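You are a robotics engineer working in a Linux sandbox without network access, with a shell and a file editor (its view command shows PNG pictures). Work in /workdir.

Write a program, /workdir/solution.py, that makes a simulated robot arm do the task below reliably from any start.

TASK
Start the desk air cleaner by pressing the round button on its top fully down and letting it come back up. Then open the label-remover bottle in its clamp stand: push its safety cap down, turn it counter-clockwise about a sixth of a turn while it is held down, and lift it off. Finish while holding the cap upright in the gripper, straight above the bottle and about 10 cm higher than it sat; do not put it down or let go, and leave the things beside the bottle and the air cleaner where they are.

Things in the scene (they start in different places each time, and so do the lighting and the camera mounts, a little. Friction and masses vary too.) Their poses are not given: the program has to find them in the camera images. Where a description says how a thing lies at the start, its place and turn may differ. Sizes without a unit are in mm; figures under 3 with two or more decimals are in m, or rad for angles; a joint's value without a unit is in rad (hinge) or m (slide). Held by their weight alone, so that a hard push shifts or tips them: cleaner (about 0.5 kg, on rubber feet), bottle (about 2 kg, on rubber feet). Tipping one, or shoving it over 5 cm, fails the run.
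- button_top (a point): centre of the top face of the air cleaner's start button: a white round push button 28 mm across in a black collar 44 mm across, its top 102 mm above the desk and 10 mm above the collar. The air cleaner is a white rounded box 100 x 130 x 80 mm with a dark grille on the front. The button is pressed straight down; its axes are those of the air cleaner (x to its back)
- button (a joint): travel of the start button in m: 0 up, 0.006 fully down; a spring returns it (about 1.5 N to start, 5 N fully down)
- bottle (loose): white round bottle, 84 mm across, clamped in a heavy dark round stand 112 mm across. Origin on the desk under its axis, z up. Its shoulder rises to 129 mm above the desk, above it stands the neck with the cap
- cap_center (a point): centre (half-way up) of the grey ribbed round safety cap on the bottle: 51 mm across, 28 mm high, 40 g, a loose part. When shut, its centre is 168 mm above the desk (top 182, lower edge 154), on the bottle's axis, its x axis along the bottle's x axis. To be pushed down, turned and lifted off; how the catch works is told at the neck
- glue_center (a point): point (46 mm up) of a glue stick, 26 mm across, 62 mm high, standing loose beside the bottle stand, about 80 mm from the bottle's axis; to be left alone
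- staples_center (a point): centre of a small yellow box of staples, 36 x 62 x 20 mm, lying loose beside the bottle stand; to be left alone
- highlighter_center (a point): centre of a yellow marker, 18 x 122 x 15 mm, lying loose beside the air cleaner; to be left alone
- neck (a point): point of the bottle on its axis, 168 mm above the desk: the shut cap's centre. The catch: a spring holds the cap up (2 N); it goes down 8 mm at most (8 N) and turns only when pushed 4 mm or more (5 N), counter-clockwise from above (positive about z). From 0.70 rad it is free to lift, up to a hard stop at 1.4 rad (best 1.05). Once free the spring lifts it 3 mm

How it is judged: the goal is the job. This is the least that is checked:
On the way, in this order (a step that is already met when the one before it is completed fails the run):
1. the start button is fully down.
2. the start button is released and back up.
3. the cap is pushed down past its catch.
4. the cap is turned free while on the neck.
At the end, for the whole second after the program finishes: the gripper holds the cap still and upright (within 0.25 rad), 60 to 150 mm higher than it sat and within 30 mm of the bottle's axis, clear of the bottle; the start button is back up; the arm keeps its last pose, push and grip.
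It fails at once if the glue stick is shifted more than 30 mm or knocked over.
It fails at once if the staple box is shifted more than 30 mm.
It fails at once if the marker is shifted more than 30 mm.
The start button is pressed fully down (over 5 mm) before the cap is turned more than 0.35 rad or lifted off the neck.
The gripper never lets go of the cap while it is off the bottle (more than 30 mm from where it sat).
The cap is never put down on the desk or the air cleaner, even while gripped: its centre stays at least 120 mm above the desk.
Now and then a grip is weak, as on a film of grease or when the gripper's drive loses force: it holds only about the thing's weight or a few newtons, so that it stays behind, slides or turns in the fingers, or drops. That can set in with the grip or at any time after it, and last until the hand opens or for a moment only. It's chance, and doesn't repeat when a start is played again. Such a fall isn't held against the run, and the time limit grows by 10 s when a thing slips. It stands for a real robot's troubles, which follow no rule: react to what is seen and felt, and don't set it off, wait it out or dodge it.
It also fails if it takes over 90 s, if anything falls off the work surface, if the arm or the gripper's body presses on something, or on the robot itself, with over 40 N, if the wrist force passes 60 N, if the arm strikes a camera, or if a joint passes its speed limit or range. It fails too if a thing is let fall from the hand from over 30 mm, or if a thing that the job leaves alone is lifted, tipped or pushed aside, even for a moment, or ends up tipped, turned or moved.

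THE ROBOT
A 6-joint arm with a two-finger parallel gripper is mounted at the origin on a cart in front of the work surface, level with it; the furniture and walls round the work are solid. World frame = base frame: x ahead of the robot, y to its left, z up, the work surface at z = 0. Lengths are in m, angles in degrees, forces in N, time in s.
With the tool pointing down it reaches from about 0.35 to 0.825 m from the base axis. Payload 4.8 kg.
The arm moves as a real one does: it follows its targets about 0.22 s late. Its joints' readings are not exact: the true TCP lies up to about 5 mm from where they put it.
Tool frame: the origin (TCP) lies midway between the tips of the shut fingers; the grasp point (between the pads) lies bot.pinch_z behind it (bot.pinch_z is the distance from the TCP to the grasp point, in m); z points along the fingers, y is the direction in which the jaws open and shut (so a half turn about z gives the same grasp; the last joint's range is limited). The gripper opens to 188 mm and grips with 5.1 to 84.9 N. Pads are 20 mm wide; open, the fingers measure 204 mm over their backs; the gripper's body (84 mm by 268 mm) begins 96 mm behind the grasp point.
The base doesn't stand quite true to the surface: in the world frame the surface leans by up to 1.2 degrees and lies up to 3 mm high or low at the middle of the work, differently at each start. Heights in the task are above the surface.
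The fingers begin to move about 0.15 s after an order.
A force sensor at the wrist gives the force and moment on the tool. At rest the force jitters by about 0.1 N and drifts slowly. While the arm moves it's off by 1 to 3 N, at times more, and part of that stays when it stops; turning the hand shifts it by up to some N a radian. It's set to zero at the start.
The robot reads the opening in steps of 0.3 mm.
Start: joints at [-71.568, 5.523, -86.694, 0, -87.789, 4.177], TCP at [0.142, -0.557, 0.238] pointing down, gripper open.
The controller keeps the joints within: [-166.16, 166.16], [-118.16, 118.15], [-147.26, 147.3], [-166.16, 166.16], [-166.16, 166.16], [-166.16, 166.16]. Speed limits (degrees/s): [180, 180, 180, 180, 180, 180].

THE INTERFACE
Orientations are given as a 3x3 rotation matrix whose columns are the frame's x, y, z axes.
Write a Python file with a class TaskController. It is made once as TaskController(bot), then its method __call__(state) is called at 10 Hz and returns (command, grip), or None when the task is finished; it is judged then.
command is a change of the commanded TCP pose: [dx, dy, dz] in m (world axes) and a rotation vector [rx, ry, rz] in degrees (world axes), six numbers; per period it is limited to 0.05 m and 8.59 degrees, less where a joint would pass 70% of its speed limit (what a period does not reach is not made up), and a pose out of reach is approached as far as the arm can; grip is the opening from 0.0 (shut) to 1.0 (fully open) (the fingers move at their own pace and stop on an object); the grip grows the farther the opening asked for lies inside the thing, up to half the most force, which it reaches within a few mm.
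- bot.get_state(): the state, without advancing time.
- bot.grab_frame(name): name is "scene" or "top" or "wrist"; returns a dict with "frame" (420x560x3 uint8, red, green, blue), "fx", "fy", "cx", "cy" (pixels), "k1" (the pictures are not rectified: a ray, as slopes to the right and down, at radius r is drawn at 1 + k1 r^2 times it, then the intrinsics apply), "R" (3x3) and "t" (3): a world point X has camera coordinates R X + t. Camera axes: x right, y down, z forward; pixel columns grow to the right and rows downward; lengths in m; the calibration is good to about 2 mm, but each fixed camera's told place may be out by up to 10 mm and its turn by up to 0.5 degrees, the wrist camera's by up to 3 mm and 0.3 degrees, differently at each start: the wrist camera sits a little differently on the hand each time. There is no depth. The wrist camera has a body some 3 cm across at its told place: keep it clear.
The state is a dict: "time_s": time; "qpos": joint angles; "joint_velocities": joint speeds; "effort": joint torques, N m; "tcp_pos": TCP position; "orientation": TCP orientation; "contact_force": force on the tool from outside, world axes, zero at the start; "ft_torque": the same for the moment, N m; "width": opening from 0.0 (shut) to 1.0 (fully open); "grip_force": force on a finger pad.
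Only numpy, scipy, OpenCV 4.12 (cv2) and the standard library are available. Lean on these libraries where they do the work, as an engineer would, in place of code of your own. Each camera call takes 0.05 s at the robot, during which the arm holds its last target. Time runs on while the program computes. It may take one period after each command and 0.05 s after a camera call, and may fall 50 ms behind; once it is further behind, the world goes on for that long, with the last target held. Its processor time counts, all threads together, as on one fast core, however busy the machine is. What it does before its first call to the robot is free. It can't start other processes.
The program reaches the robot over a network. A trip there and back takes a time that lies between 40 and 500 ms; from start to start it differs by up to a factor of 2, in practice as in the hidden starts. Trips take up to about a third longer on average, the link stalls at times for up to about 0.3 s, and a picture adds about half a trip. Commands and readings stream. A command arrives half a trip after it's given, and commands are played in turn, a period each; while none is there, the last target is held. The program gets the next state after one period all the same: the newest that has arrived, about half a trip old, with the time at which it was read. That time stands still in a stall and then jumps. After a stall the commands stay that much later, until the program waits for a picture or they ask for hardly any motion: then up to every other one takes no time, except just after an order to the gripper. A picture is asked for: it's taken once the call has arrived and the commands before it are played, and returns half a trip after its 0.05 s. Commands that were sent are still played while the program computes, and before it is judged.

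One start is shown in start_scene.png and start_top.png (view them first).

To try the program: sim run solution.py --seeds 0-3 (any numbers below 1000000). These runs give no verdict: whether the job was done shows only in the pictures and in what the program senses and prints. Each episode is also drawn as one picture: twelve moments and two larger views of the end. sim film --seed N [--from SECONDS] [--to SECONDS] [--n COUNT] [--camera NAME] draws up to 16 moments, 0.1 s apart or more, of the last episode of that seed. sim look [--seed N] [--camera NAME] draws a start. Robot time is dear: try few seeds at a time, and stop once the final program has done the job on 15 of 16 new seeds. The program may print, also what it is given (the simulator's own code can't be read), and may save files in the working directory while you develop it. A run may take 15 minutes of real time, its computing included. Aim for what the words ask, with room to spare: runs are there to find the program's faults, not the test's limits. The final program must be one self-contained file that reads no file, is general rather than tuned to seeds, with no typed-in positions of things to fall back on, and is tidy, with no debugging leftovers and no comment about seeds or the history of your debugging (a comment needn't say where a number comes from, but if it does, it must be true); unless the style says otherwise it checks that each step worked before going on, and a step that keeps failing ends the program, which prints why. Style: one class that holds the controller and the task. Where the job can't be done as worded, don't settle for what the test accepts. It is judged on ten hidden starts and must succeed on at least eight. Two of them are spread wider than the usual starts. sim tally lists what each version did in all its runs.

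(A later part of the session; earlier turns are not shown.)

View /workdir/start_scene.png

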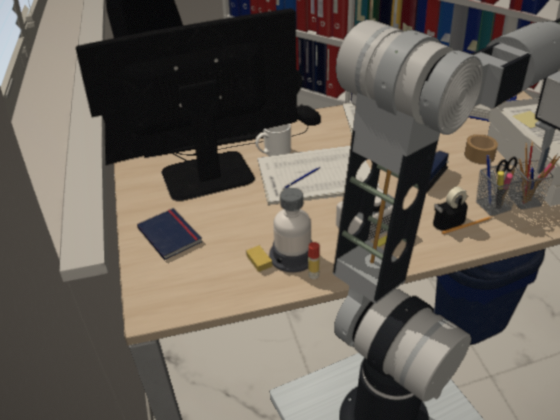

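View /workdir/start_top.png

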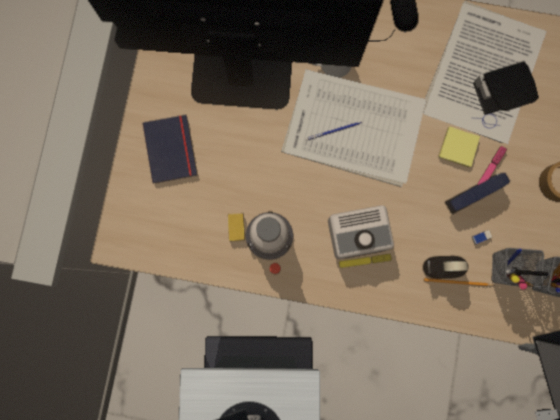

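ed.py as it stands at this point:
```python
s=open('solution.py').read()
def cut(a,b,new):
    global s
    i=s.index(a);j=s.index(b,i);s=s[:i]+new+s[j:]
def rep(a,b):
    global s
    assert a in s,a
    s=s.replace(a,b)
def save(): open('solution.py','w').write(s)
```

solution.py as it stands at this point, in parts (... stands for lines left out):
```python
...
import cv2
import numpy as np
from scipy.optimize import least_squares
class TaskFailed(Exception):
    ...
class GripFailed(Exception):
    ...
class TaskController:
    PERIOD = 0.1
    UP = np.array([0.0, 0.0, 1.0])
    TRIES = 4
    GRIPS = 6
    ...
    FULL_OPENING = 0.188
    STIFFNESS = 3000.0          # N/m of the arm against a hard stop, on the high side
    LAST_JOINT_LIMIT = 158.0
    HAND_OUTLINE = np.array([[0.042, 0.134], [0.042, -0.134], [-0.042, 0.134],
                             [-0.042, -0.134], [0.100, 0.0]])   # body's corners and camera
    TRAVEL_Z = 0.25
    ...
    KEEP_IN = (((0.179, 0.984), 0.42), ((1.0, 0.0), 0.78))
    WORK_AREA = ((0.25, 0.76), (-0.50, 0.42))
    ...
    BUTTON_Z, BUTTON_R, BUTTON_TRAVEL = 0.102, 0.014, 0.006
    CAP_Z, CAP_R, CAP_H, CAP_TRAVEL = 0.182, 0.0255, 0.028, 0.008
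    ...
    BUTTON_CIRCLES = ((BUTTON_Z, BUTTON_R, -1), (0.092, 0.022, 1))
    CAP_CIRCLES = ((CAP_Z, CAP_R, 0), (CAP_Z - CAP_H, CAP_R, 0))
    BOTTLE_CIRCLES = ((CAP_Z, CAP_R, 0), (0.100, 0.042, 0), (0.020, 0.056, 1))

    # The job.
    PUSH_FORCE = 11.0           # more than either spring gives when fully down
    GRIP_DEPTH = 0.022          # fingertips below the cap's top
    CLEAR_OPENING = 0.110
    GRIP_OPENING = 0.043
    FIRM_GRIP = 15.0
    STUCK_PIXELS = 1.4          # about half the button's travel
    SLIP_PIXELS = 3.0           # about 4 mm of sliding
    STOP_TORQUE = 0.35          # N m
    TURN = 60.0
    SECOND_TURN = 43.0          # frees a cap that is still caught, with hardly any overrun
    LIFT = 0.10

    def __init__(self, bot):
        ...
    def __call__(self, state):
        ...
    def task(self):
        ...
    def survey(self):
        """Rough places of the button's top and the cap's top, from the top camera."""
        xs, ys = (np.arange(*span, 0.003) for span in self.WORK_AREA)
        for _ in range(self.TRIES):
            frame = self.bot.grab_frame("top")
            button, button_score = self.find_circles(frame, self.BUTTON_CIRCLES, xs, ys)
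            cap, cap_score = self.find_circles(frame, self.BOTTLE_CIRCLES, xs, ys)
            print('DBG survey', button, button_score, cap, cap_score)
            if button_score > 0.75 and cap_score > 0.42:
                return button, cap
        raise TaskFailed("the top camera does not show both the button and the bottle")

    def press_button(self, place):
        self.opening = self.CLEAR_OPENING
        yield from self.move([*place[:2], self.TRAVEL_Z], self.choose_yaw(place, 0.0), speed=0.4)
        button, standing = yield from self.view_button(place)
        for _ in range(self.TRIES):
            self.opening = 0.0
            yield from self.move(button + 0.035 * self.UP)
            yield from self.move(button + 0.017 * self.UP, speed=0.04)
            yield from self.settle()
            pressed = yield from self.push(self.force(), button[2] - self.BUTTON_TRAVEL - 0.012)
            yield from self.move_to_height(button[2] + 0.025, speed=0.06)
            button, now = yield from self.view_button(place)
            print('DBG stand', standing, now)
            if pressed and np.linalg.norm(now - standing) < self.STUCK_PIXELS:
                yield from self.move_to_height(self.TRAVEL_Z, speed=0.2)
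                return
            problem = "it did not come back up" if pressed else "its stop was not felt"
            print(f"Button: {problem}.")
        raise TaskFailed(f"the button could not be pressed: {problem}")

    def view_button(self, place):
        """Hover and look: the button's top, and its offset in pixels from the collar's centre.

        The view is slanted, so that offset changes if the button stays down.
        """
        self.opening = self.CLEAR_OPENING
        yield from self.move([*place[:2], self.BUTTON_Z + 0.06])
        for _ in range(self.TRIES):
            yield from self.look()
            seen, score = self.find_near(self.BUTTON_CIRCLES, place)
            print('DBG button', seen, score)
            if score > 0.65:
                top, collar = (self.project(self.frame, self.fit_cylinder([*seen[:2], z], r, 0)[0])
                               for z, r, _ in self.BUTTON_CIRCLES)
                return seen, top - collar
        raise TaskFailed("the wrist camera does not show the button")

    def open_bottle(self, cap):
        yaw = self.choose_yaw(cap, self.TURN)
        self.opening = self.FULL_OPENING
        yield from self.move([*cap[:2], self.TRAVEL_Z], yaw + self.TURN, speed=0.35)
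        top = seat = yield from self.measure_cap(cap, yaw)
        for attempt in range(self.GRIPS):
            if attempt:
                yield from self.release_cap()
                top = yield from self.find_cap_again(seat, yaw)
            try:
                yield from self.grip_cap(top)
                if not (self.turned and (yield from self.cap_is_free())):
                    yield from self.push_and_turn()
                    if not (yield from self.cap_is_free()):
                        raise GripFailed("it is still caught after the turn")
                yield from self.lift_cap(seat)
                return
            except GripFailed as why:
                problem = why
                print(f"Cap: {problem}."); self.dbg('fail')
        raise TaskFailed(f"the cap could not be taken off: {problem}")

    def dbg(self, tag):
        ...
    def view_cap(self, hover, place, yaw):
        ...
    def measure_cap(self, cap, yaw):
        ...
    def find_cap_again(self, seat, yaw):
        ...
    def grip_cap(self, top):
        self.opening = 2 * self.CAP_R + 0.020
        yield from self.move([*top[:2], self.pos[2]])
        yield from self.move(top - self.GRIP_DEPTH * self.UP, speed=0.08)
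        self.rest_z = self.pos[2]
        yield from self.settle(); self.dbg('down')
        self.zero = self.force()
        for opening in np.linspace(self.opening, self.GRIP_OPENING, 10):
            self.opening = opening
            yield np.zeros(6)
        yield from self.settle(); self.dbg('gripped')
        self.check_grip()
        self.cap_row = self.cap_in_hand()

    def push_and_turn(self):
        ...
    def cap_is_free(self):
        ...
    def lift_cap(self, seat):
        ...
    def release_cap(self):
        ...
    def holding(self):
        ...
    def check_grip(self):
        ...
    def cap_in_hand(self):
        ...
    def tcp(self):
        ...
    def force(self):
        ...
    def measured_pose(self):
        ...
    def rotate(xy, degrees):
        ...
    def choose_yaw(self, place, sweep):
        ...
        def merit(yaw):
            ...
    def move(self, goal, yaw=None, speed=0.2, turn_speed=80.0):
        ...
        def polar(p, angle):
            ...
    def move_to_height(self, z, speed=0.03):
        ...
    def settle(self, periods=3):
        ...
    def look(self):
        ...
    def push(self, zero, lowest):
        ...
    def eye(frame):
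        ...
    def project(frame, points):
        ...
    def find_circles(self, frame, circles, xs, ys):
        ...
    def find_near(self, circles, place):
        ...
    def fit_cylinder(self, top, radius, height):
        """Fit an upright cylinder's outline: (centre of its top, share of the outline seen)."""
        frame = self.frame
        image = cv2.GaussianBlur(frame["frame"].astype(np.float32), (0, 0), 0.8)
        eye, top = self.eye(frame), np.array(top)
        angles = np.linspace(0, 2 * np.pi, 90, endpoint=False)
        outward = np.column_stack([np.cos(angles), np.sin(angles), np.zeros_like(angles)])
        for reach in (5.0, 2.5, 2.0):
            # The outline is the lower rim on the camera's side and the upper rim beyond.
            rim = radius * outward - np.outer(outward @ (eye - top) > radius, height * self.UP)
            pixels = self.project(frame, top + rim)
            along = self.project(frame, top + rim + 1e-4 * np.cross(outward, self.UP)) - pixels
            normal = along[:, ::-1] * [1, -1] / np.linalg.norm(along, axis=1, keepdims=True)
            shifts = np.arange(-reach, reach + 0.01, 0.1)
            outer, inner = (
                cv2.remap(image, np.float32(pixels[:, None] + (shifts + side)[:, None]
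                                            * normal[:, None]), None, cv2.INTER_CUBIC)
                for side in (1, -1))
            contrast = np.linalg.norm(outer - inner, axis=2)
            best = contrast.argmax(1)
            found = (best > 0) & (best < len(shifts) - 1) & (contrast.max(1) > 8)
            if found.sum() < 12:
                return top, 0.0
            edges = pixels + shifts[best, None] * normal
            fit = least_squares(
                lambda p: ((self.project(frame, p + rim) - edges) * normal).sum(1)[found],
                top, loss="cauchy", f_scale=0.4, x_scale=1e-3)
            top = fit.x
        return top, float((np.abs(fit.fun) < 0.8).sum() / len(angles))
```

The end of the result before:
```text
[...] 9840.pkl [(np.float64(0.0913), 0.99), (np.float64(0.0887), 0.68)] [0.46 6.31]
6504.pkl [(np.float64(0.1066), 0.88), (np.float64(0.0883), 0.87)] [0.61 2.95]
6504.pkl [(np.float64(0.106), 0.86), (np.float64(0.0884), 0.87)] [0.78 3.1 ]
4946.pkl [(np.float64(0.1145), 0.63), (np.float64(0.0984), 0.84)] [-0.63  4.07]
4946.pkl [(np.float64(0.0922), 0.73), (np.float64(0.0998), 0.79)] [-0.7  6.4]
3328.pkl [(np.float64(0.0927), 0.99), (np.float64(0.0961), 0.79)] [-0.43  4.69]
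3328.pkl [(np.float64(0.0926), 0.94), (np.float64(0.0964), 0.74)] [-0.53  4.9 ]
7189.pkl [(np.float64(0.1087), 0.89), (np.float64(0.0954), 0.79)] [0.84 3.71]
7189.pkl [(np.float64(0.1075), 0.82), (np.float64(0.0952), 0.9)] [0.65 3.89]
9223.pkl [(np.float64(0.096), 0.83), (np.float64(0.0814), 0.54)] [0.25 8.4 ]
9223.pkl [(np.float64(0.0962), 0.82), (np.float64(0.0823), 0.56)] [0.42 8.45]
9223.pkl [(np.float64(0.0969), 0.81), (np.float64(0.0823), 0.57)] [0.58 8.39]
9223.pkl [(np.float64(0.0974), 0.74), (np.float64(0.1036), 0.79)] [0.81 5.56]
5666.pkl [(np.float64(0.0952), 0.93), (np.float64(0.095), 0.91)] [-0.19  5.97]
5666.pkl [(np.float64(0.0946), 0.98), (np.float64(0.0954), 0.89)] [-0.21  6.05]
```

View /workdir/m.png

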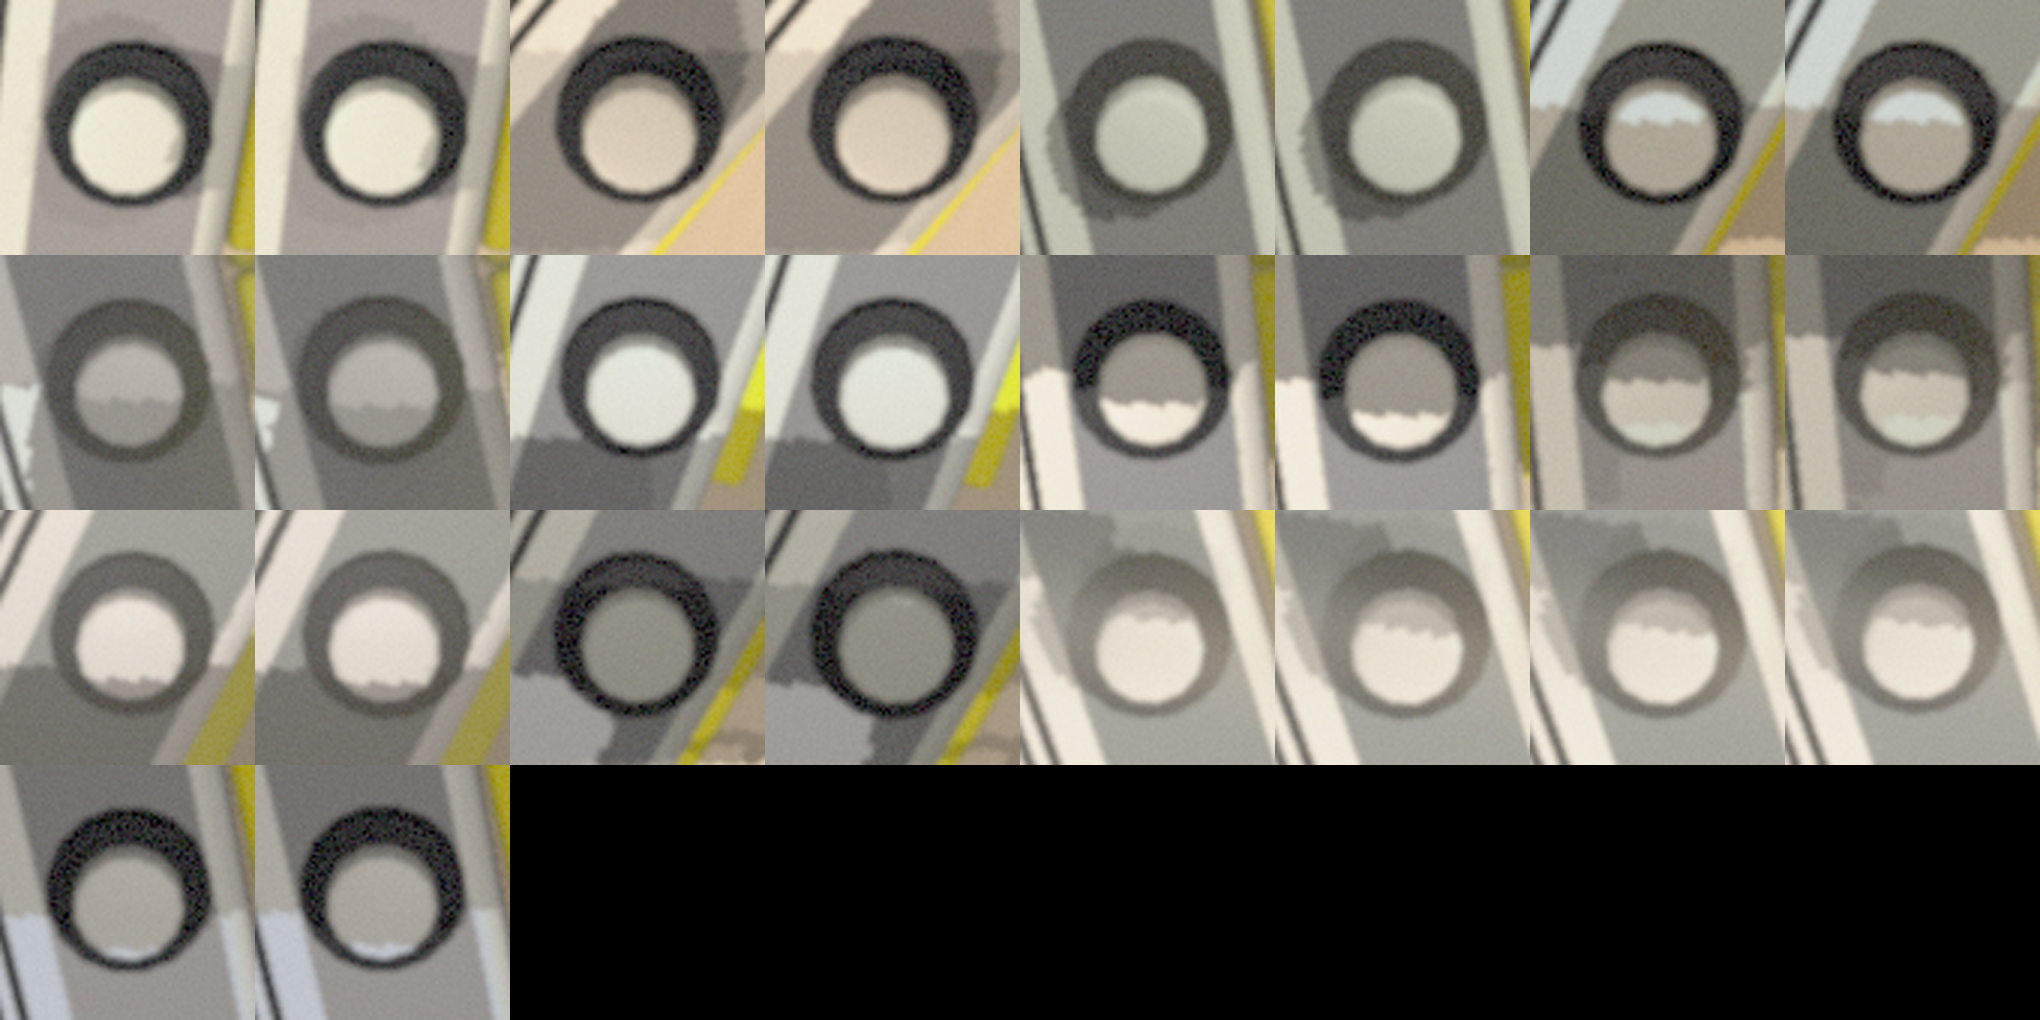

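```bash
cd /workdir; grep -E "DBG (survey|button)" o.txt | cut -c1-110; cat > edit.py <<'E'
from ed import *
cut('    def press_button','    def open_bottle','''    def press_button(self, place):
        self.opening = self.CLEAR_OPENING
        yield from self.move([*place[:2], self.TRAVEL_Z], self.choose_yaw(place, 0.0), speed=0.4)
        for _ in range(self.TRIES):
            button = yield from self.find_button(place)
            self.opening = 0.0
            yield from self.move(button + 0.035 * self.UP)
            yield from self.move(button + 0.017 * self.UP, speed=0.04)
            yield from self.settle()
            if not (yield from self.push(self.force(), button[2] - self.BUTTON_TRAVEL - 0.012)):
                problem = "its stop was not felt"
            elif not (yield from self.button_comes_up()):
                problem = "it did not come back up"
            else:
                problem = None
            yield from self.move_to_height(button[2] + 0.025, speed=0.06)
            if problem is None:
                yield from self.move_to_height(self.TRAVEL_Z, speed=0.2)
                return
            print(f"Button: {problem}.")
        raise TaskFailed(f"the button could not be pressed: {problem}")

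    def find_button(self, place):
        self.opening = self.CLEAR_OPENING
        for attempt in range(self.TRIES):
            yield from self.move([*place[:2], self.BUTTON_Z + 0.06 + 0.02 * attempt])
            yield from self.look()
            button, score = self.find_near(self.BUTTON_CIRCLES, place)
            print('DBG button', button, score)
            if score > 0.55:
                return button
        raise TaskFailed("the wrist camera does not show the button")

    def button_comes_up(self):
        """Let go of the fully pressed button, then feel lightly for its top."""
        top = self.tcp()[2] + self.BUTTON_TRAVEL
        yield from self.move_to_height(top + 0.007)
        yield from self.settle(6)
        zero = self.force()
        yield from self.move_to_height(top - 0.002)
        yield from self.settle(5)
        print('DBG touch', self.force() - zero, self.tcp()[2] - top)
        return self.force() - zero > 1.0

''')
rep("    STUCK_PIXELS = 1.4          # about half the button's travel\n","")
rep("button_score > 0.75","button_score > 0.65")
rep('''        yield from self.move(top - self.GRIP_DEPTH * self.UP, speed=0.08)
        self.rest_z = self.pos[2]
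        yield from self.settle(); self.dbg('down')
        self.zero = self.force()
''','''        goal = top - self.GRIP_DEPTH * self.UP
        yield from self.move(goal, speed=0.08)
        yield from self.look()
        self.rest_z, self.zero = goal[2], self.force()
        yield from self.move(goal)
''')
rep("eye, top = self.eye(frame), np.array(top)","eye = self.eye(frame)")
save()
E
python3 edit.py
cat > fault.py <<'E'

_B2=TaskController
class TaskController(_B2):
    _f=0
    def __call__(s,st):
        st=dict(st)
        if s._f==1 and st['grip_force']>0.05: st['grip_force']=42.
        r=_B2.__call__(s,st)
        if r is None: return r
        held=s.rest_z is not None and s.opening<.0431
        if s._f==0 and held:
            s._k=getattr(s,'_k',0)+1
            if s._k==1: s._y=s.yaw
            if {'push':s.pos[2]<s.rest_z-.001,'turn':s.yaw>s._y+25,'stay':s.turned and s.pos[2]>s.rest_z+.004,'drop':s.pos[2]>s.rest_z+.095}[MODE]:
                s._f=1; s._k=0; print('DBG INJECT',st['time_s'])
        if s._f==1:
            s._k+=1
            if s.opening>.06: s._f=2
            elif MODE in('push','turn'): r=(r[0],.0513/.188)
            elif s._k<(22 if MODE=='stay' else 5): r=(r[0],.053/.188)
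        return r
E
for m in push:110 turn:111 stay:112 drop:113; do (cat solution.py logger.py; echo "MODE='${m%:*}'"; cat fault.py) > dev_${m%:*}.py; sim run dev_${m%:*}.py --seeds ${m#*:} | grep -vE "DBG (survey|button|sync|mount)"; done
```

```text
    DBG survey [ 0.508 -0.242  0.102] 0.8540674448013306 [0.493 0.073 0.182] 0.7721244096755981
    DBG button [ 0.513  -0.2257  0.102 ] 0.9251155853271484
    DBG button [ 0.513  -0.2257  0.102 ] 0.9278261661529541
    DBG survey [0.493 0.139 0.102] 0.8830016851425171 [ 0.466 -0.071  0.182] 0.8024803400039673
    DBG button [0.4955 0.1453 0.102 ] 0.9540442228317261
    DBG button [0.4955 0.1453 0.102 ] 0.9559193849563599
    DBG survey [ 0.463 -0.221  0.102] 0.8673225045204163 [0.547 0.058 0.182] 0.7026731371879578
    DBG button [ 0.4568 -0.231   0.102 ] 0.959942102432251
    DBG button [ 0.4568 -0.231   0.102 ] 0.9539016485214233
    DBG survey [0.529 0.064 0.102] 0.8816773891448975 [ 0.511 -0.239  0.182] 0.8109549880027771
    DBG button [0.5303 0.0515 0.102 ] 0.963083028793335
    DBG button [0.5303 0.0515 0.102 ] 0.9653317332267761
    DBG survey [ 0.46  -0.11   0.102] 0.8925522565841675 [0.46  0.178 0.182] 0.7568497657775879
    DBG button [ 0.4738 -0.11    0.102 ] 0.9559037685394287
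    DBG button [ 0.4738 -0.11    0.102 ] 0.9534260034561157
    DBG survey [0.553 0.052 0.102] 0.8877143263816833 [ 0.457 -0.104  0.182] 0.7480168342590332
    DBG button [0.5443 0.0395 0.102 ] 0.961703360080719
    DBG button [0.5443 0.0395 0.102 ] 0.9599289298057556
    DBG survey [0.49  0.232 0.102] 0.8546183109283447 [ 0.451 -0.311  0.182] 0.7511333227157593
    DBG button [0.4938 0.2408 0.102 ] 0.8681215643882751
    DBG button [0.4938 0.242  0.102 ] 0.8691664934158325
    DBG button [0.4938 0.2408 0.102 ] 0.8708020448684692
    DBG button [0.4938 0.2408 0.102 ] 0.8646158576011658
    DBG button [0.4938 0.2408 0.102 ] 0.8697553873062134
    DBG survey [ 0.397 -0.218  0.102] 0.8969094753265381 [0.451 0.079 0.182] 0.7131887078285217
    DBG button [ 0.3995 -0.2092  0.102 ] 0.9529980421066284
    DBG button [ 0.3995 -0.2092  0.102 ] 0.9460963010787964
seed 110: ran (49.13 s, 0.12 s of it while the program computed)
  peaks (forces smoothed over 0.04 s; joint_speed as a share of its limit): {'wrist_N': 11.8, 'joint_speed': 0.38}
  printed:
    DBG push 7.2 [469.8 113.5 119. ] [0.  0.1 0.1] F [0.5 0.2 0.2] Tz 0.00 w 0.6 g 0.0
    DBG push 8.6 [469.8 113.5 115.3] [ 0.  -0.1 -0. ] F [ 0.2 -0.   0.1] Tz 0.01 w 0.6 g 0.0
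    DBG push 9.7 [469.8 113.5 111.6] [ 0.  -0.1 -0. ] F [0.2 0.2 0.2] Tz -0.00 w 0.6 g 0.0
    DBG push 10.9 [469.8 113.5 108. ] [ 0.  -0.1 -0. ] F [ 0.3 -0.   0.3] Tz -0.00 w 0.6 g 0.0
    DBG push 12.1 [469.8 113.5 104.3] [ 0.1 -0.1  0.1] F [-0.   0.2  2.6] Tz -0.01 w 0.6 g 1.2
    DBG push 13.3 [469.8 113.5 101.5] [ 0.1 -0.1  0. ] F [-0.1  0.2  4.2] Tz 0.01 w 0.6 g 2.0
    DBG push 14.5 [469.8 113.5  99.1] [ 0.2 -0.1  0.9] F [-0.3  0.5  8.3] Tz 0.01 w 0.6 g 4.1
    DBG push 15.6 [469.8 113.5  98.1] [ 0.2 -0.1  1.8] F [-0.5  0.7 10.6] Tz 0.00 w 0.6 g 5.2
    DBG touch 2.65846603589916 -0.0018366171305225776
    DBG cap [ 0.4263 -0.2495  0.1777] 0.6291751861572266 0.9444444444444444
    DBG cap [ 0.4303 -0.2499  0.177 ] 0.6349473595619202 0.9888888888888889
    DBG cap [ 0.4302 -0.2511  0.1767] 0.6275998950004578 0.9
    DBG gripped 33.4 [ 426.5 -254.   161.1] [-0.2 -0.3 -0. ] F [-1.5  0.1  0.5] Tz 0.02 w 51.0 g 42.4
    DBG inhand [280.4951 278.219 ] 0.8222222222222222 [ 0.0017  0.002  -0.0048]
    DBG INJECT 33.4417
    DBG push 34.7 [ 426.5 -254.   156.1] [ 0.1 -0.2  0.2] F [-1.4 -0.8  4.9] Tz 0.02 w 51.6 g 42.0
    DBG push 36.0 [ 426.5 -254.   154. ] [ 0.1 -0.2  0.3] F [-1.7 -1.   6.5] Tz 0.02 w 51.6 g 42.0
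    DBG push 37.0 [ 426.5 -254.   152.4] [ 0.2 -0.2  0.9] F [-1.9 -0.8  6.9] Tz 0.02 w 51.6 g 42.0
    DBG push 38.1 [ 426.5 -254.   151. ] [ 0.1 -0.2  1.9] F [-1.6 -0.4 11.8] Tz 0.01 w 51.6 g 42.0
    DBG turned 41.4 [ 426.5 -254.   151. ] [ 0.5 -0.4  2. ] F [-0.3 -0.  11.9] Tz -0.02 w 51.6 g 42.0
    DBG inhand [280.2438 278.2895] 0.8222222222222222 [-0.0007  0.0024 -0.0043]
    DBG test 43.2 [ 426.5 -254.   163.4] [-0.4  0.8 -0.8] F [-0.6  0.2  0.7] Tz -0.00 w 51.6 g 42.0
    DBG test 44.7 [ 426.5 -254.   166.4] [ 0.3  0.5 -0.1] F [ 0.2  0.2 -0.8] Tz -0.00 w 51.6 g 42.0
    DBG up 47.4 [ 426.5 -254.   261.1] [-0.   0.1 -0.2] F [-0.   0.3 -0.6] Tz -0.00 w 51.6 g 42.0
    DBG inhand [280.3897 278.2632] 0.8333333333333334 [-0.0009  0.0027 -0.006 ]
    Done: the button was pressed and the cap is held above the bottle.
    d/r_1799217323827533152.pkl
seed 110 drawn, picture: /workdir/pics/film_22_110.png
1 run
seed 111: ran (58.18 s, 0.15 s of it while the program computed)
  peaks (forces smoothed over 0.04 s; joint_speed as a share of its limit): {'wrist_N': 10.57, 'joint_speed': 0.37}
  printed:
    DBG push 6.7 [ 495.5 -289.5  119. ] [ 0.1  0.3 -0. ] F [-0.1  0.3 -1.1] Tz -0.01 w 0.6 g 0.0
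    DBG push 8.0 [ 495.5 -289.5  115.3] [-0.3 -0.4 -0. ] F [ 0.   0.  -1.3] Tz 0.00 w 0.6 g 0.0
    DBG push 9.1 [ 495.5 -289.5  111.6] [-0.3 -0.4 -0. ] F [-0.1  0.2 -1.1] Tz -0.00 w 0.6 g 0.0
    DBG push 10.4 [ 495.5 -289.5  107.9] [-0.3 -0.5  0.1] F [-0.4  0.2  1.4] Tz -0.00 w 0.6 g 1.2
    DBG push 11.6 [ 495.5 -289.5  105.1] [-0.2 -0.4  0.1] F [-1.2 -1.8  3.1] Tz -0.01 w 0.6 g 2.0
    DBG push 12.9 [ 495.5 -289.5  102.8] [-0.2 -0.4  0.9] F [-0.9 -1.2  6.2] Tz -0.02 w 0.6 g 3.7
    DBG push 14.1 [ 495.5 -289.5  101.5] [-0.3 -0.5  2. ] F [-0.8 -0.7 10.2] Tz -0.03 w 0.6 g 5.6
    DBG touch 2.2315992189403757 -0.0016692553709391905
    DBG cap [ 0.5562 -0.0169  0.1805] 0.5986407399177551 0.9666666666666667
    DBG cap [ 0.5597 -0.0165  0.1798] 0.6364943981170654 0.9
    DBG cap [ 0.5593 -0.0182  0.1815] 0.6205231547355652 0.9444444444444444
    DBG gripped 31.7 [557.1 -20.5 163.7] [-0.1 -0.1 -0.3] F [-0.2 -0.4 -1.2] Tz 0.02 w 50.7 g 42.4
    DBG inhand [281.4049 276.7326] 0.8 [ 0.0015  0.0016 -0.004 ]
    DBG push 33.0 [557.1 -20.5 158.7] [-0.1 -0.1  0.2] F [-0.4 -0.4  3.4] Tz 0.00 w 50.7 g 42.4
    DBG push 34.3 [557.1 -20.5 156.5] [-0.1 -0.1  0.1] F [-0.1 -1.8  5.1] Tz 0.01 w 50.7 g 42.4
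    DBG push 35.5 [557.1 -20.5 154.9] [-0.1  0.1  0.5] F [-0.1 -1.9  6.6] Tz -0.00 w 50.7 g 42.4
    DBG push 36.8 [557.1 -20.5 153.7] [-0.1  0.1  1.5] F [-1.1 -1.6 10.7] Tz 0.01 w 50.7 g 42.4
    DBG INJECT 37.7583
    DBG turned 40.1 [557.1 -20.5 153.7] [-0.3  1.1 -1.9] F [ 0.1  0.3 -1.3] Tz 0.01 w 51.3 g 42.0
    Cap: it rose in the fingers during the turn.
    DBG fail 40.1 [557.1 -20.5 153.7] [-0.3  1.1 -1.9] F [ 0.1  0.3 -1.3] Tz 0.01 w 51.3 g 42.0
    DBG cap [ 0.5595 -0.0174  0.1826] 0.6014360189437866 0.9555555555555556
    DBG again [-0.0003  0.0003  0.0033] 0.00327102615425931
    DBG gripped 50.6 [556.9 -20.3 167. ] [ 0.1 -0.1 -0.2] F [-0.4 -0.2 -1.3] Tz -0.00 w 51.0 g 42.4
    DBG inhand [281.322  275.3362] 0.8 [ 0.0014  0.002  -0.0054]
    DBG test 52.2 [556.9 -20.3 169.5] [-0.2 -0.2 -0.5] F [-0.1 -0.5 -1.8] Tz 0.02 w 51.0 g 42.4
    DBG test 53.7 [556.9 -20.3 172.5] [-0.  -0.2  0. ] F [-0.1 -0.5 -2. ] Tz -0.00 w 51.0 g 42.4
    DBG up 56.5 [556.9 -20.3 263.7] [-0.  -0.4 -0.1] F [-0.2 -0.5 -2. ] Tz -0.00 w 51.0 g 42.4
    DBG inhand [281.3023 275.144 ] 0.7333333333333333 [ 0.0015  0.0015 -0.0067]
    Done: the button was pressed and the cap is held above the bottle.
    d/r_1799217374157327803.pkl
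seed 111 drawn, picture: /workdir/pics/film_23_111.png
1 run
seed 112: ran (65.19 s, 0.07 s of it while the program computed)
  peaks (forces smoothed over 0.04 s; joint_speed as a share of its limit): {'wrist_N': 11.08, 'joint_speed': 0.4}
  printed:
    DBG push 5.8 [ 379.5 -181.2  119. ] [-0.1 -0.1  0. ] F [ 0.2  0.5 -1.6] Tz -0.01 w 0.6 g 0.0
    DBG push 6.9 [ 379.5 -181.2  115.3] [-0.1 -0.1 -0. ] F [ 0.1  0.2 -1.4] Tz -0.02 w 0.6 g 0.0
    DBG push 8.0 [ 379.5 -181.2  111.7] [-0.1 -0.1 -0. ] F [ 0.1  0.1 -1.3] Tz -0.00 w 0.6 g 0.0
    DBG push 9.0 [ 379.5 -181.2  108.2] [-0.   0.1 -0.1] F [ 0.2  0.3 -1.2] Tz 0.00 w 0.6 g 0.0
    DBG push 10.0 [ 379.5 -181.2  104.6] [ 0.1  0.3 -0. ] F [ 0.1  0.2 -1.3] Tz 0.01 w 0.6 g 0.0
    DBG push 11.1 [ 379.5 -181.2  101.1] [0.1 0.3 0. ] F [-0.2  0.5  0.6] Tz -0.00 w 0.6 g 1.0
    DBG push 12.1 [ 379.5 -181.2   98.1] [0.2 0.2 0.1] F [0.1 0.4 2.3] Tz -0.00 w 0.6 g 1.9
    DBG push 13.2 [ 379.5 -181.2   95.7] [0.2 0.2 0.5] F [0.1 1.1 5.9] Tz 0.02 w 0.6 g 3.6
    DBG push 14.1 [ 379.5 -181.2   94.6] [0.2 0.2 1.6] F [-0.   1.   8.8] Tz -0.02 w 0.6 g 5.1
    DBG touch 2.5389494014073426 -0.0015914087908548286
    DBG cap [0.4981 0.1685 0.1753] 0.6438901424407959 0.9555555555555556
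    DBG cap [0.5008 0.1715 0.1737] 0.6158820390701294 0.9444444444444444
    DBG cap [0.5007 0.17   0.1743] 0.6246158480644226 0.8555555555555555
    DBG gripped 31.0 [500.2 167.2 158.4] [-0.   0.  -0.2] F [ 0.5 -0.2 -1.3] Tz -0.01 w 51.6 g 2.0
    Cap: the grip is weak.
    DBG fail 31.0 [500.2 167.2 158.4] [-0.   0.  -0.2] F [ 0.5 -0.2 -1.3] Tz -0.01 w 51.6 g 2.0
    DBG cap [0.5005 0.1699 0.1744] 0.6301939487457275 0.8444444444444444
    DBG again [-0.0001  0.0001 -0.0003] -0.000299279617862358
    DBG gripped 39.2 [500.1 167.3 158.1] [ 0.1  0.2 -0. ] F [ 0.7 -1.  -1.8] Tz -0.00 w 50.7 g 42.4
    DBG inhand [283.8556 273.569 ] 0.8111111111111111 [ 0.0012  0.0018 -0.0052]
    DBG push 40.4 [500.1 167.3 153.1] [0.1 0.3 0.2] F [ 0.8 -1.3  3.4] Tz -0.00 w 50.7 g 42.4
    DBG push 41.4 [500.1 167.3 151. ] [0.1 0.3 0.2] F [ 1.  -1.2  4.8] Tz 0.01 w 50.7 g 42.4
    DBG push 42.3 [500.1 167.3 149.3] [0.1 0.3 0.6] F [ 0.9 -1.4  7.1] Tz 0.00 w 50.7 g 42.4
    DBG push 43.2 [500.1 167.3 148.3] [0.2 0.3 1.6] F [ 0.5 -1.2 10.1] Tz 0.00 w 50.7 g 42.4
    DBG turned 46.2 [500.1 167.3 148.3] [-1.2  0.2  1.6] F [-0.  -0.3 11.3] Tz -0.02 w 50.7 g 42.4
    DBG inhand [283.4324 273.7622] 0.8222222222222222 [-0.0006  0.002  -0.0047]
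    DBG test 48.0 [500.1 167.3 160.4] [-1.2  0.5 -0.7] F [-0.1  0.1 -1.1] Tz -0.01 w 50.7 g 42.4
    DBG INJECT 48.175
    DBG test 49.3 [500.1 167.3 163.4] [-0.1  0.4 -0. ] F [ 0.1  0.1 -1.5] Tz -0.00 w 53.1 g 0.0
    Cap: the grip is weak.
    DBG fail 49.4 [500.1 167.3 164.4] [-0.1  0.4 -1.1] F [ 0.3  0.3 -1.5] Tz 0.00 w 53.1 g 0.0
    DBG cap [0.501  0.1706 0.1766] 0.618396520614624 0.8777777777777778
    DBG again [-0.0001  0.0001  0.0043] 0.004251543392914975
    DBG gripped 58.6 [500.1 167.3 162.6] [ 0.1 -0.1 -0.2] F [ 0.3 -0.6 -1.5] Tz -0.01 w 51.0 g 42.4
    DBG inhand [283.4291 273.4808] 0.7333333333333333 [ 0.0019  0.0022 -0.0069]
    DBG test 59.8 [500.1 167.3 165.1] [-0.4  0.2 -1.1] F [-0.1  0.  -2. ] Tz -0.01 w 51.0 g 42.4
    DBG test 61.1 [500.1 167.3 168.1] [-0.2  0.3 -0.1] F [ 0.2  0.1 -2.1] Tz -0.00 w 51.0 g 42.4
    DBG up 63.6 [500.1 167.3 258.4] [-0.2  0.3 -0.2] F [ 0.  -0.1 -1.9] Tz -0.00 w 51.0 g 42.4
    DBG inhand [283.2963 273.6152] 0.8111111111111111 [ 0.0021  0.0024 -0.008 ]
    Done: the button was pressed and the cap is held above the bottle.
    d/r_1799217439953184996.pkl
seed 112 drawn, picture: /workdir/pics/film_24_112.png
1 run
seed 113: ran (57.06 s, 0.14 s of it while the program computed)
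  peaks (forces smoothed over 0.04 s; joint_speed as a share of its limit): {'wrist_N': 10.94, 'joint_speed': 0.4}
  printed:
    DBG push 5.8 [ 432.8 -251.2  119. ] [ 0.   0.2 -0.1] F [-0.1  0.3 -1.3] Tz -0.04 w 0.6 g 0.0
    DBG push 6.9 [ 432.8 -251.2  115.3] [ 0.   0.2 -0.2] F [-0.2  0.4 -1.1] Tz -0.01 w 0.6 g 0.0
    DBG push 8.1 [ 432.8 -251.2  111.7] [ 0.   0.2 -0.2] F [-0.2  0.4 -1.3] Tz -0.02 w 0.6 g 0.0
    DBG push 9.2 [ 432.8 -251.2  108. ] [-0.1 -0.  -0.1] F [-0.1  0.4 -1.4] Tz -0.01 w 0.6 g 0.0
    DBG push 10.2 [ 432.8 -251.2  104.3] [-0. -0.  0.] F [-0.1  0.7  1.3] Tz -0.00 w 0.6 g 1.3
    DBG push 11.3 [ 432.8 -251.2  101.5] [-0.  -0.  -0.1] F [0.  1.  3.1] Tz -0.01 w 0.6 g 2.2
    DBG push 12.4 [ 432.8 -251.2   99.3] [-0.1 -0.   1.3] F [0.3 1.2 8.5] Tz -0.00 w 0.6 g 4.9
    DBG touch 2.4673737254445944 -0.0017558788099103773
    DBG cap [0.4922 0.0522 0.1809] 0.6406410932540894 0.8555555555555555
    DBG cap [0.4933 0.0544 0.1802] 0.6958035230636597 0.9888888888888889
    DBG cap [0.4931 0.0528 0.1802] 0.6568777561187744 0.9111111111111111
    DBG gripped 28.8 [493.   52.  165.1] [-0.1 -0.3 -0.3] F [-0.2  0.1 -1.5] Tz 0.02 w 50.7 g 42.4
    DBG inhand [281.4491 270.7992] 0.8555555555555555 [ 0.002   0.0016 -0.0052]
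    DBG push 30.0 [493.   52.  160.1] [-0.1 -0.3  0.8] F [ 0.5 -0.4  2.6] Tz -0.00 w 50.7 g 42.4
    DBG push 31.1 [493.   52.  157.8] [-0.1 -0.2  0.1] F [ 0.  -0.6  4.7] Tz 0.01 w 50.7 g 42.4
    DBG push 32.2 [493.   52.  156.2] [-0.1 -0.2  0.5] F [-0.5 -1.1  7.3] Tz -0.01 w 50.7 g 42.4
    DBG push 33.3 [493.   52.  155.2] [-0.  -0.2  1.4] F [-1.5 -1.  10.9] Tz 0.01 w 50.7 g 42.4
    DBG turned 36.5 [493.   52.  155.2] [1.  0.  1.4] F [-0.2  0.   9.9] Tz -0.02 w 50.7 g 42.4
    DBG inhand [281.4136 270.8811] 0.8444444444444444 [-0.0004  0.0026 -0.0053]
    DBG test 38.2 [493.   52.  167.1] [-0.5  0.2 -0.5] F [-0.2  0.3 -1.2] Tz -0.02 w 50.7 g 42.4
    DBG test 39.5 [493.   52.  170.1] [-0.   0.1 -0. ] F [ 0.   0.3 -2.2] Tz -0.03 w 50.7 g 42.4
    DBG INJECT 40.9583
    DBG up 42.1 [493.   52.  265.1] [-0.  -0.1 -0.1] F [-0.1  0.4 -1.6] Tz -0.01 w 43.2 g 0.0
    Cap: it is not between the fingers.
    DBG fail 42.1 [493.   52.  265.1] [-0.  -0.1 -0.1] F [-0.1  0.4 -1.6] Tz -0.01 w 43.2 g 0.0
    DBG cap [0.4926 0.0532 0.1825] 0.6537647843360901 0.8666666666666667
    DBG again [-0.0004  0.0004  0.0018] 0.0018154482642150638
    DBG gripped 50.4 [492.6  52.5 166.9] [-0.1 -0.1 -0.1] F [ 0.4 -0.3 -1.6] Tz 0.01 w 51.0 g 42.4
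    DBG inhand [281.2606 271.3963] 0.8111111111111111 [ 0.0023  0.0016 -0.0051]
    DBG test 51.5 [492.6  52.5 169.4] [-0.1 -0.1 -0.7] F [ 0.2 -0.3 -1.8] Tz 0.02 w 51.0 g 42.4
    DBG test 52.8 [492.6  52.5 172.4] [ 0.  -0.1 -0. ] F [ 0.3 -0.1 -1.9] Tz 0.01 w 51.0 g 42.4
    DBG up 55.5 [492.6  52.5 265.1] [-0.1  0.1 -0.1] F [ 0.3 -0.2 -1.9] Tz 0.00 w 51.0 g 42.4
    DBG inhand [281.3861 271.2316] 0.7777777777777778 [ 0.0021  0.0016 -0.0054]
    Done: the button was pressed and the cap is held above the bottle.
    d/r_1799217519840377851.pkl
seed 113 drawn, picture: /workdir/pics/film_25_113.png
1 run
```

```bash
cd /workdir; sed -i 's/s.yaw>s._y+25/s.yaw>s._y+17/; s/\.0513\/\.188/.0522\/.188/' fault.py
for m in push:114 turn:115; do (cat solution.py logger.py; echo "MODE='${m%:*}'"; cat fault.py) > dev_${m%:*}.py; sim run dev_${m%:*}.py --seeds ${m#*:} | grep -vE "DBG (survey|button|sync|mount|cap)|w 0.6"; done
```

View /workdir/pics/film_25_113.png

```text
seed 114: ran (85.41 s, 0.08 s of it while the program computed)
  peaks (forces smoothed over 0.04 s; joint_speed as a share of its limit): {'wrist_N': 11.78, 'joint_speed': 0.37}
  printed:
    DBG touch 2.4721670684422685 -0.0017650594027110167
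    DBG gripped 34.4 [ 462.5 -309.3  161.2] [ 0.2  0.1 -0. ] F [-0.3 -0.8 -0.1] Tz -0.01 w 51.6 g 1.0
    Cap: the grip is weak.
    DBG fail 34.4 [ 462.5 -309.3  161.2] [ 0.2  0.1 -0. ] F [-0.3 -0.8 -0.1] Tz -0.01 w 51.6 g 1.0
    DBG again [-0.  0.  0.] 1.6429938699491498e-05
    DBG gripped 43.2 [ 462.5 -309.3  161.2] [ 0.4  0.2 -0.1] F [-0.7 -0.8 -0. ] Tz -0.01 w 50.7 g 42.3
    DBG inhand [280.3884 275.6014] 0.9111111111111111 [ 0.0012  0.0014 -0.0049]
    DBG INJECT 43.2333
    DBG push 44.5 [ 462.5 -309.3  156.2] [0.2 0.3 0. ] F [-0.6 -0.9  0.1] Tz -0.02 w 52.2 g 42.0
    DBG push 45.7 [ 462.5 -309.3  152.6] [0.2 0.3 0. ] F [-0.3 -0.6  0.4] Tz -0.01 w 52.2 g 42.0
    DBG push 46.8 [ 462.5 -309.3  149. ] [ 0.2  0.3 -0. ] F [-0.2 -1.1  0.3] Tz -0.02 w 52.2 g 42.0
    Cap: the fingers slid down it.
    DBG fail 46.8 [ 462.5 -309.3  149. ] [ 0.2  0.3 -0. ] F [-0.2 -1.1  0.3] Tz -0.02 w 52.2 g 42.0
    DBG again [-0.0011  0.001   0.001 ] 0.000982971173179692
    DBG gripped 55.9 [ 461.4 -308.4  162.2] [ 0.3  0.  -0.1] F [-0.1 -1.1 -0.5] Tz -0.07 w 51.0 g 17.9
    DBG inhand [280.4068 275.5626] 0.9 [ 0.0015  0.0017 -0.0058]
    DBG push 57.1 [ 461.4 -308.4  157.2] [ 0.4 -0.   0.2] F [ 1.2 -2.1  1.7] Tz -0.09 w 51.0 g 17.9
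    DBG push 58.3 [ 461.4 -308.4  154. ] [0.1 0.  0. ] F [ 2.6 -3.3  1.6] Tz -0.08 w 51.0 g 17.9
    DBG push 59.5 [ 461.4 -308.4  150.8] [0.  0.1 0. ] F [ 3.  -3.8  1.8] Tz -0.07 w 51.0 g 17.9
    DBG push 60.7 [ 461.4 -308.4  147.7] [-0.2 -0.1 -0. ] F [ 2.8 -3.6  1.6] Tz -0.07 w 51.0 g 17.9
    Cap: the fingers slid down it.
    DBG fail 60.7 [ 461.4 -308.4  147.7] [-0.2 -0.1 -0. ] F [ 2.8 -3.6  1.6] Tz -0.07 w 51.0 g 17.9
    DBG again [-0.0012  0.0011  0.0012] 0.001233859809409349
    DBG gripped 69.8 [ 461.3 -308.3  162.4] [-0.1 -0.2 -0.2] F [-0.2 -0.5 -0.2] Tz -0.03 w 51.0 g 42.3
    DBG inhand [280.351  276.3571] 0.9222222222222223 [ 0.0018  0.002  -0.0058]
    DBG push 71.1 [ 461.3 -308.3  157.4] [ 0.  -0.3  0.3] F [-0.5 -0.4  4.5] Tz -0.00 w 51.0 g 42.3
    DBG push 72.3 [ 461.3 -308.3  155.3] [ 0.1 -0.3  0.4] F [-0.8 -1.5  6.2] Tz -0.02 w 51.0 g 42.3
    DBG push 73.4 [ 461.3 -308.3  153.7] [ 0.1 -0.3  1. ] F [-1.  -1.1  6.7] Tz -0.01 w 51.0 g 42.3
    DBG push 74.5 [ 461.3 -308.3  152.2] [ 0.1 -0.3  1.8] F [-1. -1. 11.] Tz -0.02 w 51.0 g 42.3
    DBG turned 77.8 [ 461.3 -308.3  152.2] [ 0.4 -0.6  1.9] F [-0.5 -0.6 11. ] Tz -0.02 w 51.0 g 42.3
    DBG inhand [280.3129 276.3813] 0.8888888888888888 [-0.0008  0.0027 -0.0058]
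    DBG test 79.7 [ 461.3 -308.3  164.6] [-0.3  0.  -0.4] F [ 3.3 -3.1 -1.4] Tz 0.01 w 51.0 g 42.3
    DBG test 80.9 [ 461.3 -308.3  167.6] [-0.  0. -0.] F [ 2.7 -3.  -1.9] Tz -0.00 w 51.0 g 42.3
    DBG up 83.7 [ 461.3 -308.3  261.2] [ 0.2  0.4 -0.2] F [-0.2  0.1 -1. ] Tz 0.00 w 51.0 g 42.3
    DBG inhand [280.1669 276.4071] 0.9222222222222223 [-0.0007  0.0026 -0.0064]
    Done: the button was pressed and the cap is held above the bottle.
    d/r_1799217605820408149.pkl
seed 114 drawn, picture: /workdir/pics/film_26_114.png
1 run
seed 115: ran (77.4 s, 0.12 s of it while the program computed)
  peaks (forces smoothed over 0.04 s; joint_speed as a share of its limit): {'wrist_N': 19.0, 'joint_speed': 0.4}
  printed:
    DBG touch 2.591968737620296 -0.0019445425712601438
    DBG gripped 32.0 [ 393.5 -278.6  159.4] [-0.  -0.  -0.3] F [ 0.2  0.9 -1.5] Tz 0.01 w 51.0 g 42.4
    DBG inhand [280.0542 272.4495] 0.8 [ 0.0015  0.002  -0.0049]
    DBG push 33.3 [ 393.5 -278.6  154.4] [ 0.1 -0.1  0.6] F [-0.6  1.4  2.9] Tz 0.01 w 51.0 g 42.4
    DBG push 34.5 [ 393.5 -278.6  152.2] [ 0.1 -0.1  0.1] F [-0.   1.3  5. ] Tz -0.00 w 51.0 g 42.4
    DBG push 35.5 [ 393.5 -278.6  150.7] [ 0.1 -0.2  0.3] F [-0.   1.2  6.5] Tz 0.02 w 51.0 g 42.4
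    DBG push 36.5 [ 393.5 -278.6  149.6] [ 0.1 -0.2  1.3] F [-1.   1.7 10.5] Tz 0.00 w 51.0 g 42.4
    DBG INJECT 37.35
    DBG turned 39.8 [ 393.5 -278.6  149.6] [ 0.   0.6 -1.9] F [ 0.3  0.2 -1.6] Tz -0.00 w 52.2 g 42.0
    Cap: it rose in the fingers during the turn.
    DBG fail 39.8 [ 393.5 -278.6  149.6] [ 0.   0.6 -1.9] F [ 0.3  0.2 -1.6] Tz -0.00 w 52.2 g 42.0
    DBG again [ 0.0005 -0.0005 -0.0033] -0.003323387373757092
    DBG gripped 49.6 [ 394.  -279.   156.1] [ 0.2 -0.1 -0.2] F [ 0.3  1.2 -1.3] Tz 0.01 w 51.0 g 1.2
    Cap: the grip is weak.
    DBG fail 49.6 [ 394.  -279.   156.1] [ 0.2 -0.1 -0.2] F [ 0.3  1.2 -1.3] Tz 0.01 w 51.0 g 1.2
    DBG again [ 0.0005 -0.0005 -0.0033] -0.003336896722827748
    DBG gripped 58.3 [ 394.  -279.   156.1] [ 0.  -0.2 -0.1] F [-0.   0.7 -1.4] Tz -0.00 w 50.7 g 42.4
    DBG inhand [280.1309 272.4826] 0.8444444444444444 [ 0.0016  0.0022 -0.0054]
    DBG test 59.7 [ 394.  -279.   158.6] [-0.8  0.5 -2.1] F [  2.6  -1.1 -12.1] Tz 0.01 w 50.7 g 42.4
    DBG push 61.2 [ 394.  -279.   151.1] [0.3 0.4 4.8] F [-4.3  5.2  3.9] Tz -0.00 w 50.7 g 42.4
    DBG push 62.2 [ 394.  -279.   149.1] [0.4 0.4 5.5] F [-4.9  5.7  5.6] Tz 0.00 w 50.7 g 42.4
    DBG push 63.2 [ 394.  -279.   147.7] [0.4 0.4 6. ] F [-4.9  5.7  6. ] Tz 0.00 w 50.7 g 42.4
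    DBG push 64.3 [ 394.  -279.   146.4] [0.5 0.4 6.5] F [-5.   5.9  7.2] Tz 0.02 w 50.7 g 42.4
    DBG push 65.3 [ 394.  -279.   145.4] [0.5 0.4 6.8] F [-5.2  6.   7.2] Tz -0.00 w 50.7 g 42.4
    DBG push 66.3 [ 394.  -279.   144.4] [0.6 0.4 7.4] F [-5.6  6.2  9. ] Tz -0.01 w 50.7 g 42.4
    DBG turned 69.8 [ 394.  -279.   144.4] [0.8 0.7 7.4] F [-7.   5.3  9.8] Tz -0.06 w 50.7 g 42.4
    DBG inhand [280.0026 272.5025] 0.8333333333333334 [-0.0003  0.0029 -0.0056]
    DBG test 71.8 [ 394.  -279.   158.6] [ 0.   0.4 -0.1] F [-3.7  2.9 -0.1] Tz -0.00 w 50.7 g 42.4
    DBG test 73.1 [ 394.  -279.   161.6] [ 0.   0.2 -0.1] F [-3.7  2.8 -2. ] Tz 0.02 w 50.7 g 42.4
    DBG up 75.8 [ 394.  -279.   259.4] [ 0.1  0.2 -0.2] F [ 0.   0.6 -1.8] Tz 0.00 w 50.7 g 42.4
    DBG inhand [280.0573 272.4367] 0.7888888888888889 [-0.0003  0.0026 -0.006 ]
    Done: the button was pressed and the cap is held above the bottle.
    d/r_1799217727255950413.pkl
seed 115 drawn, picture: /workdir/pics/film_27_115.png
1 run
```

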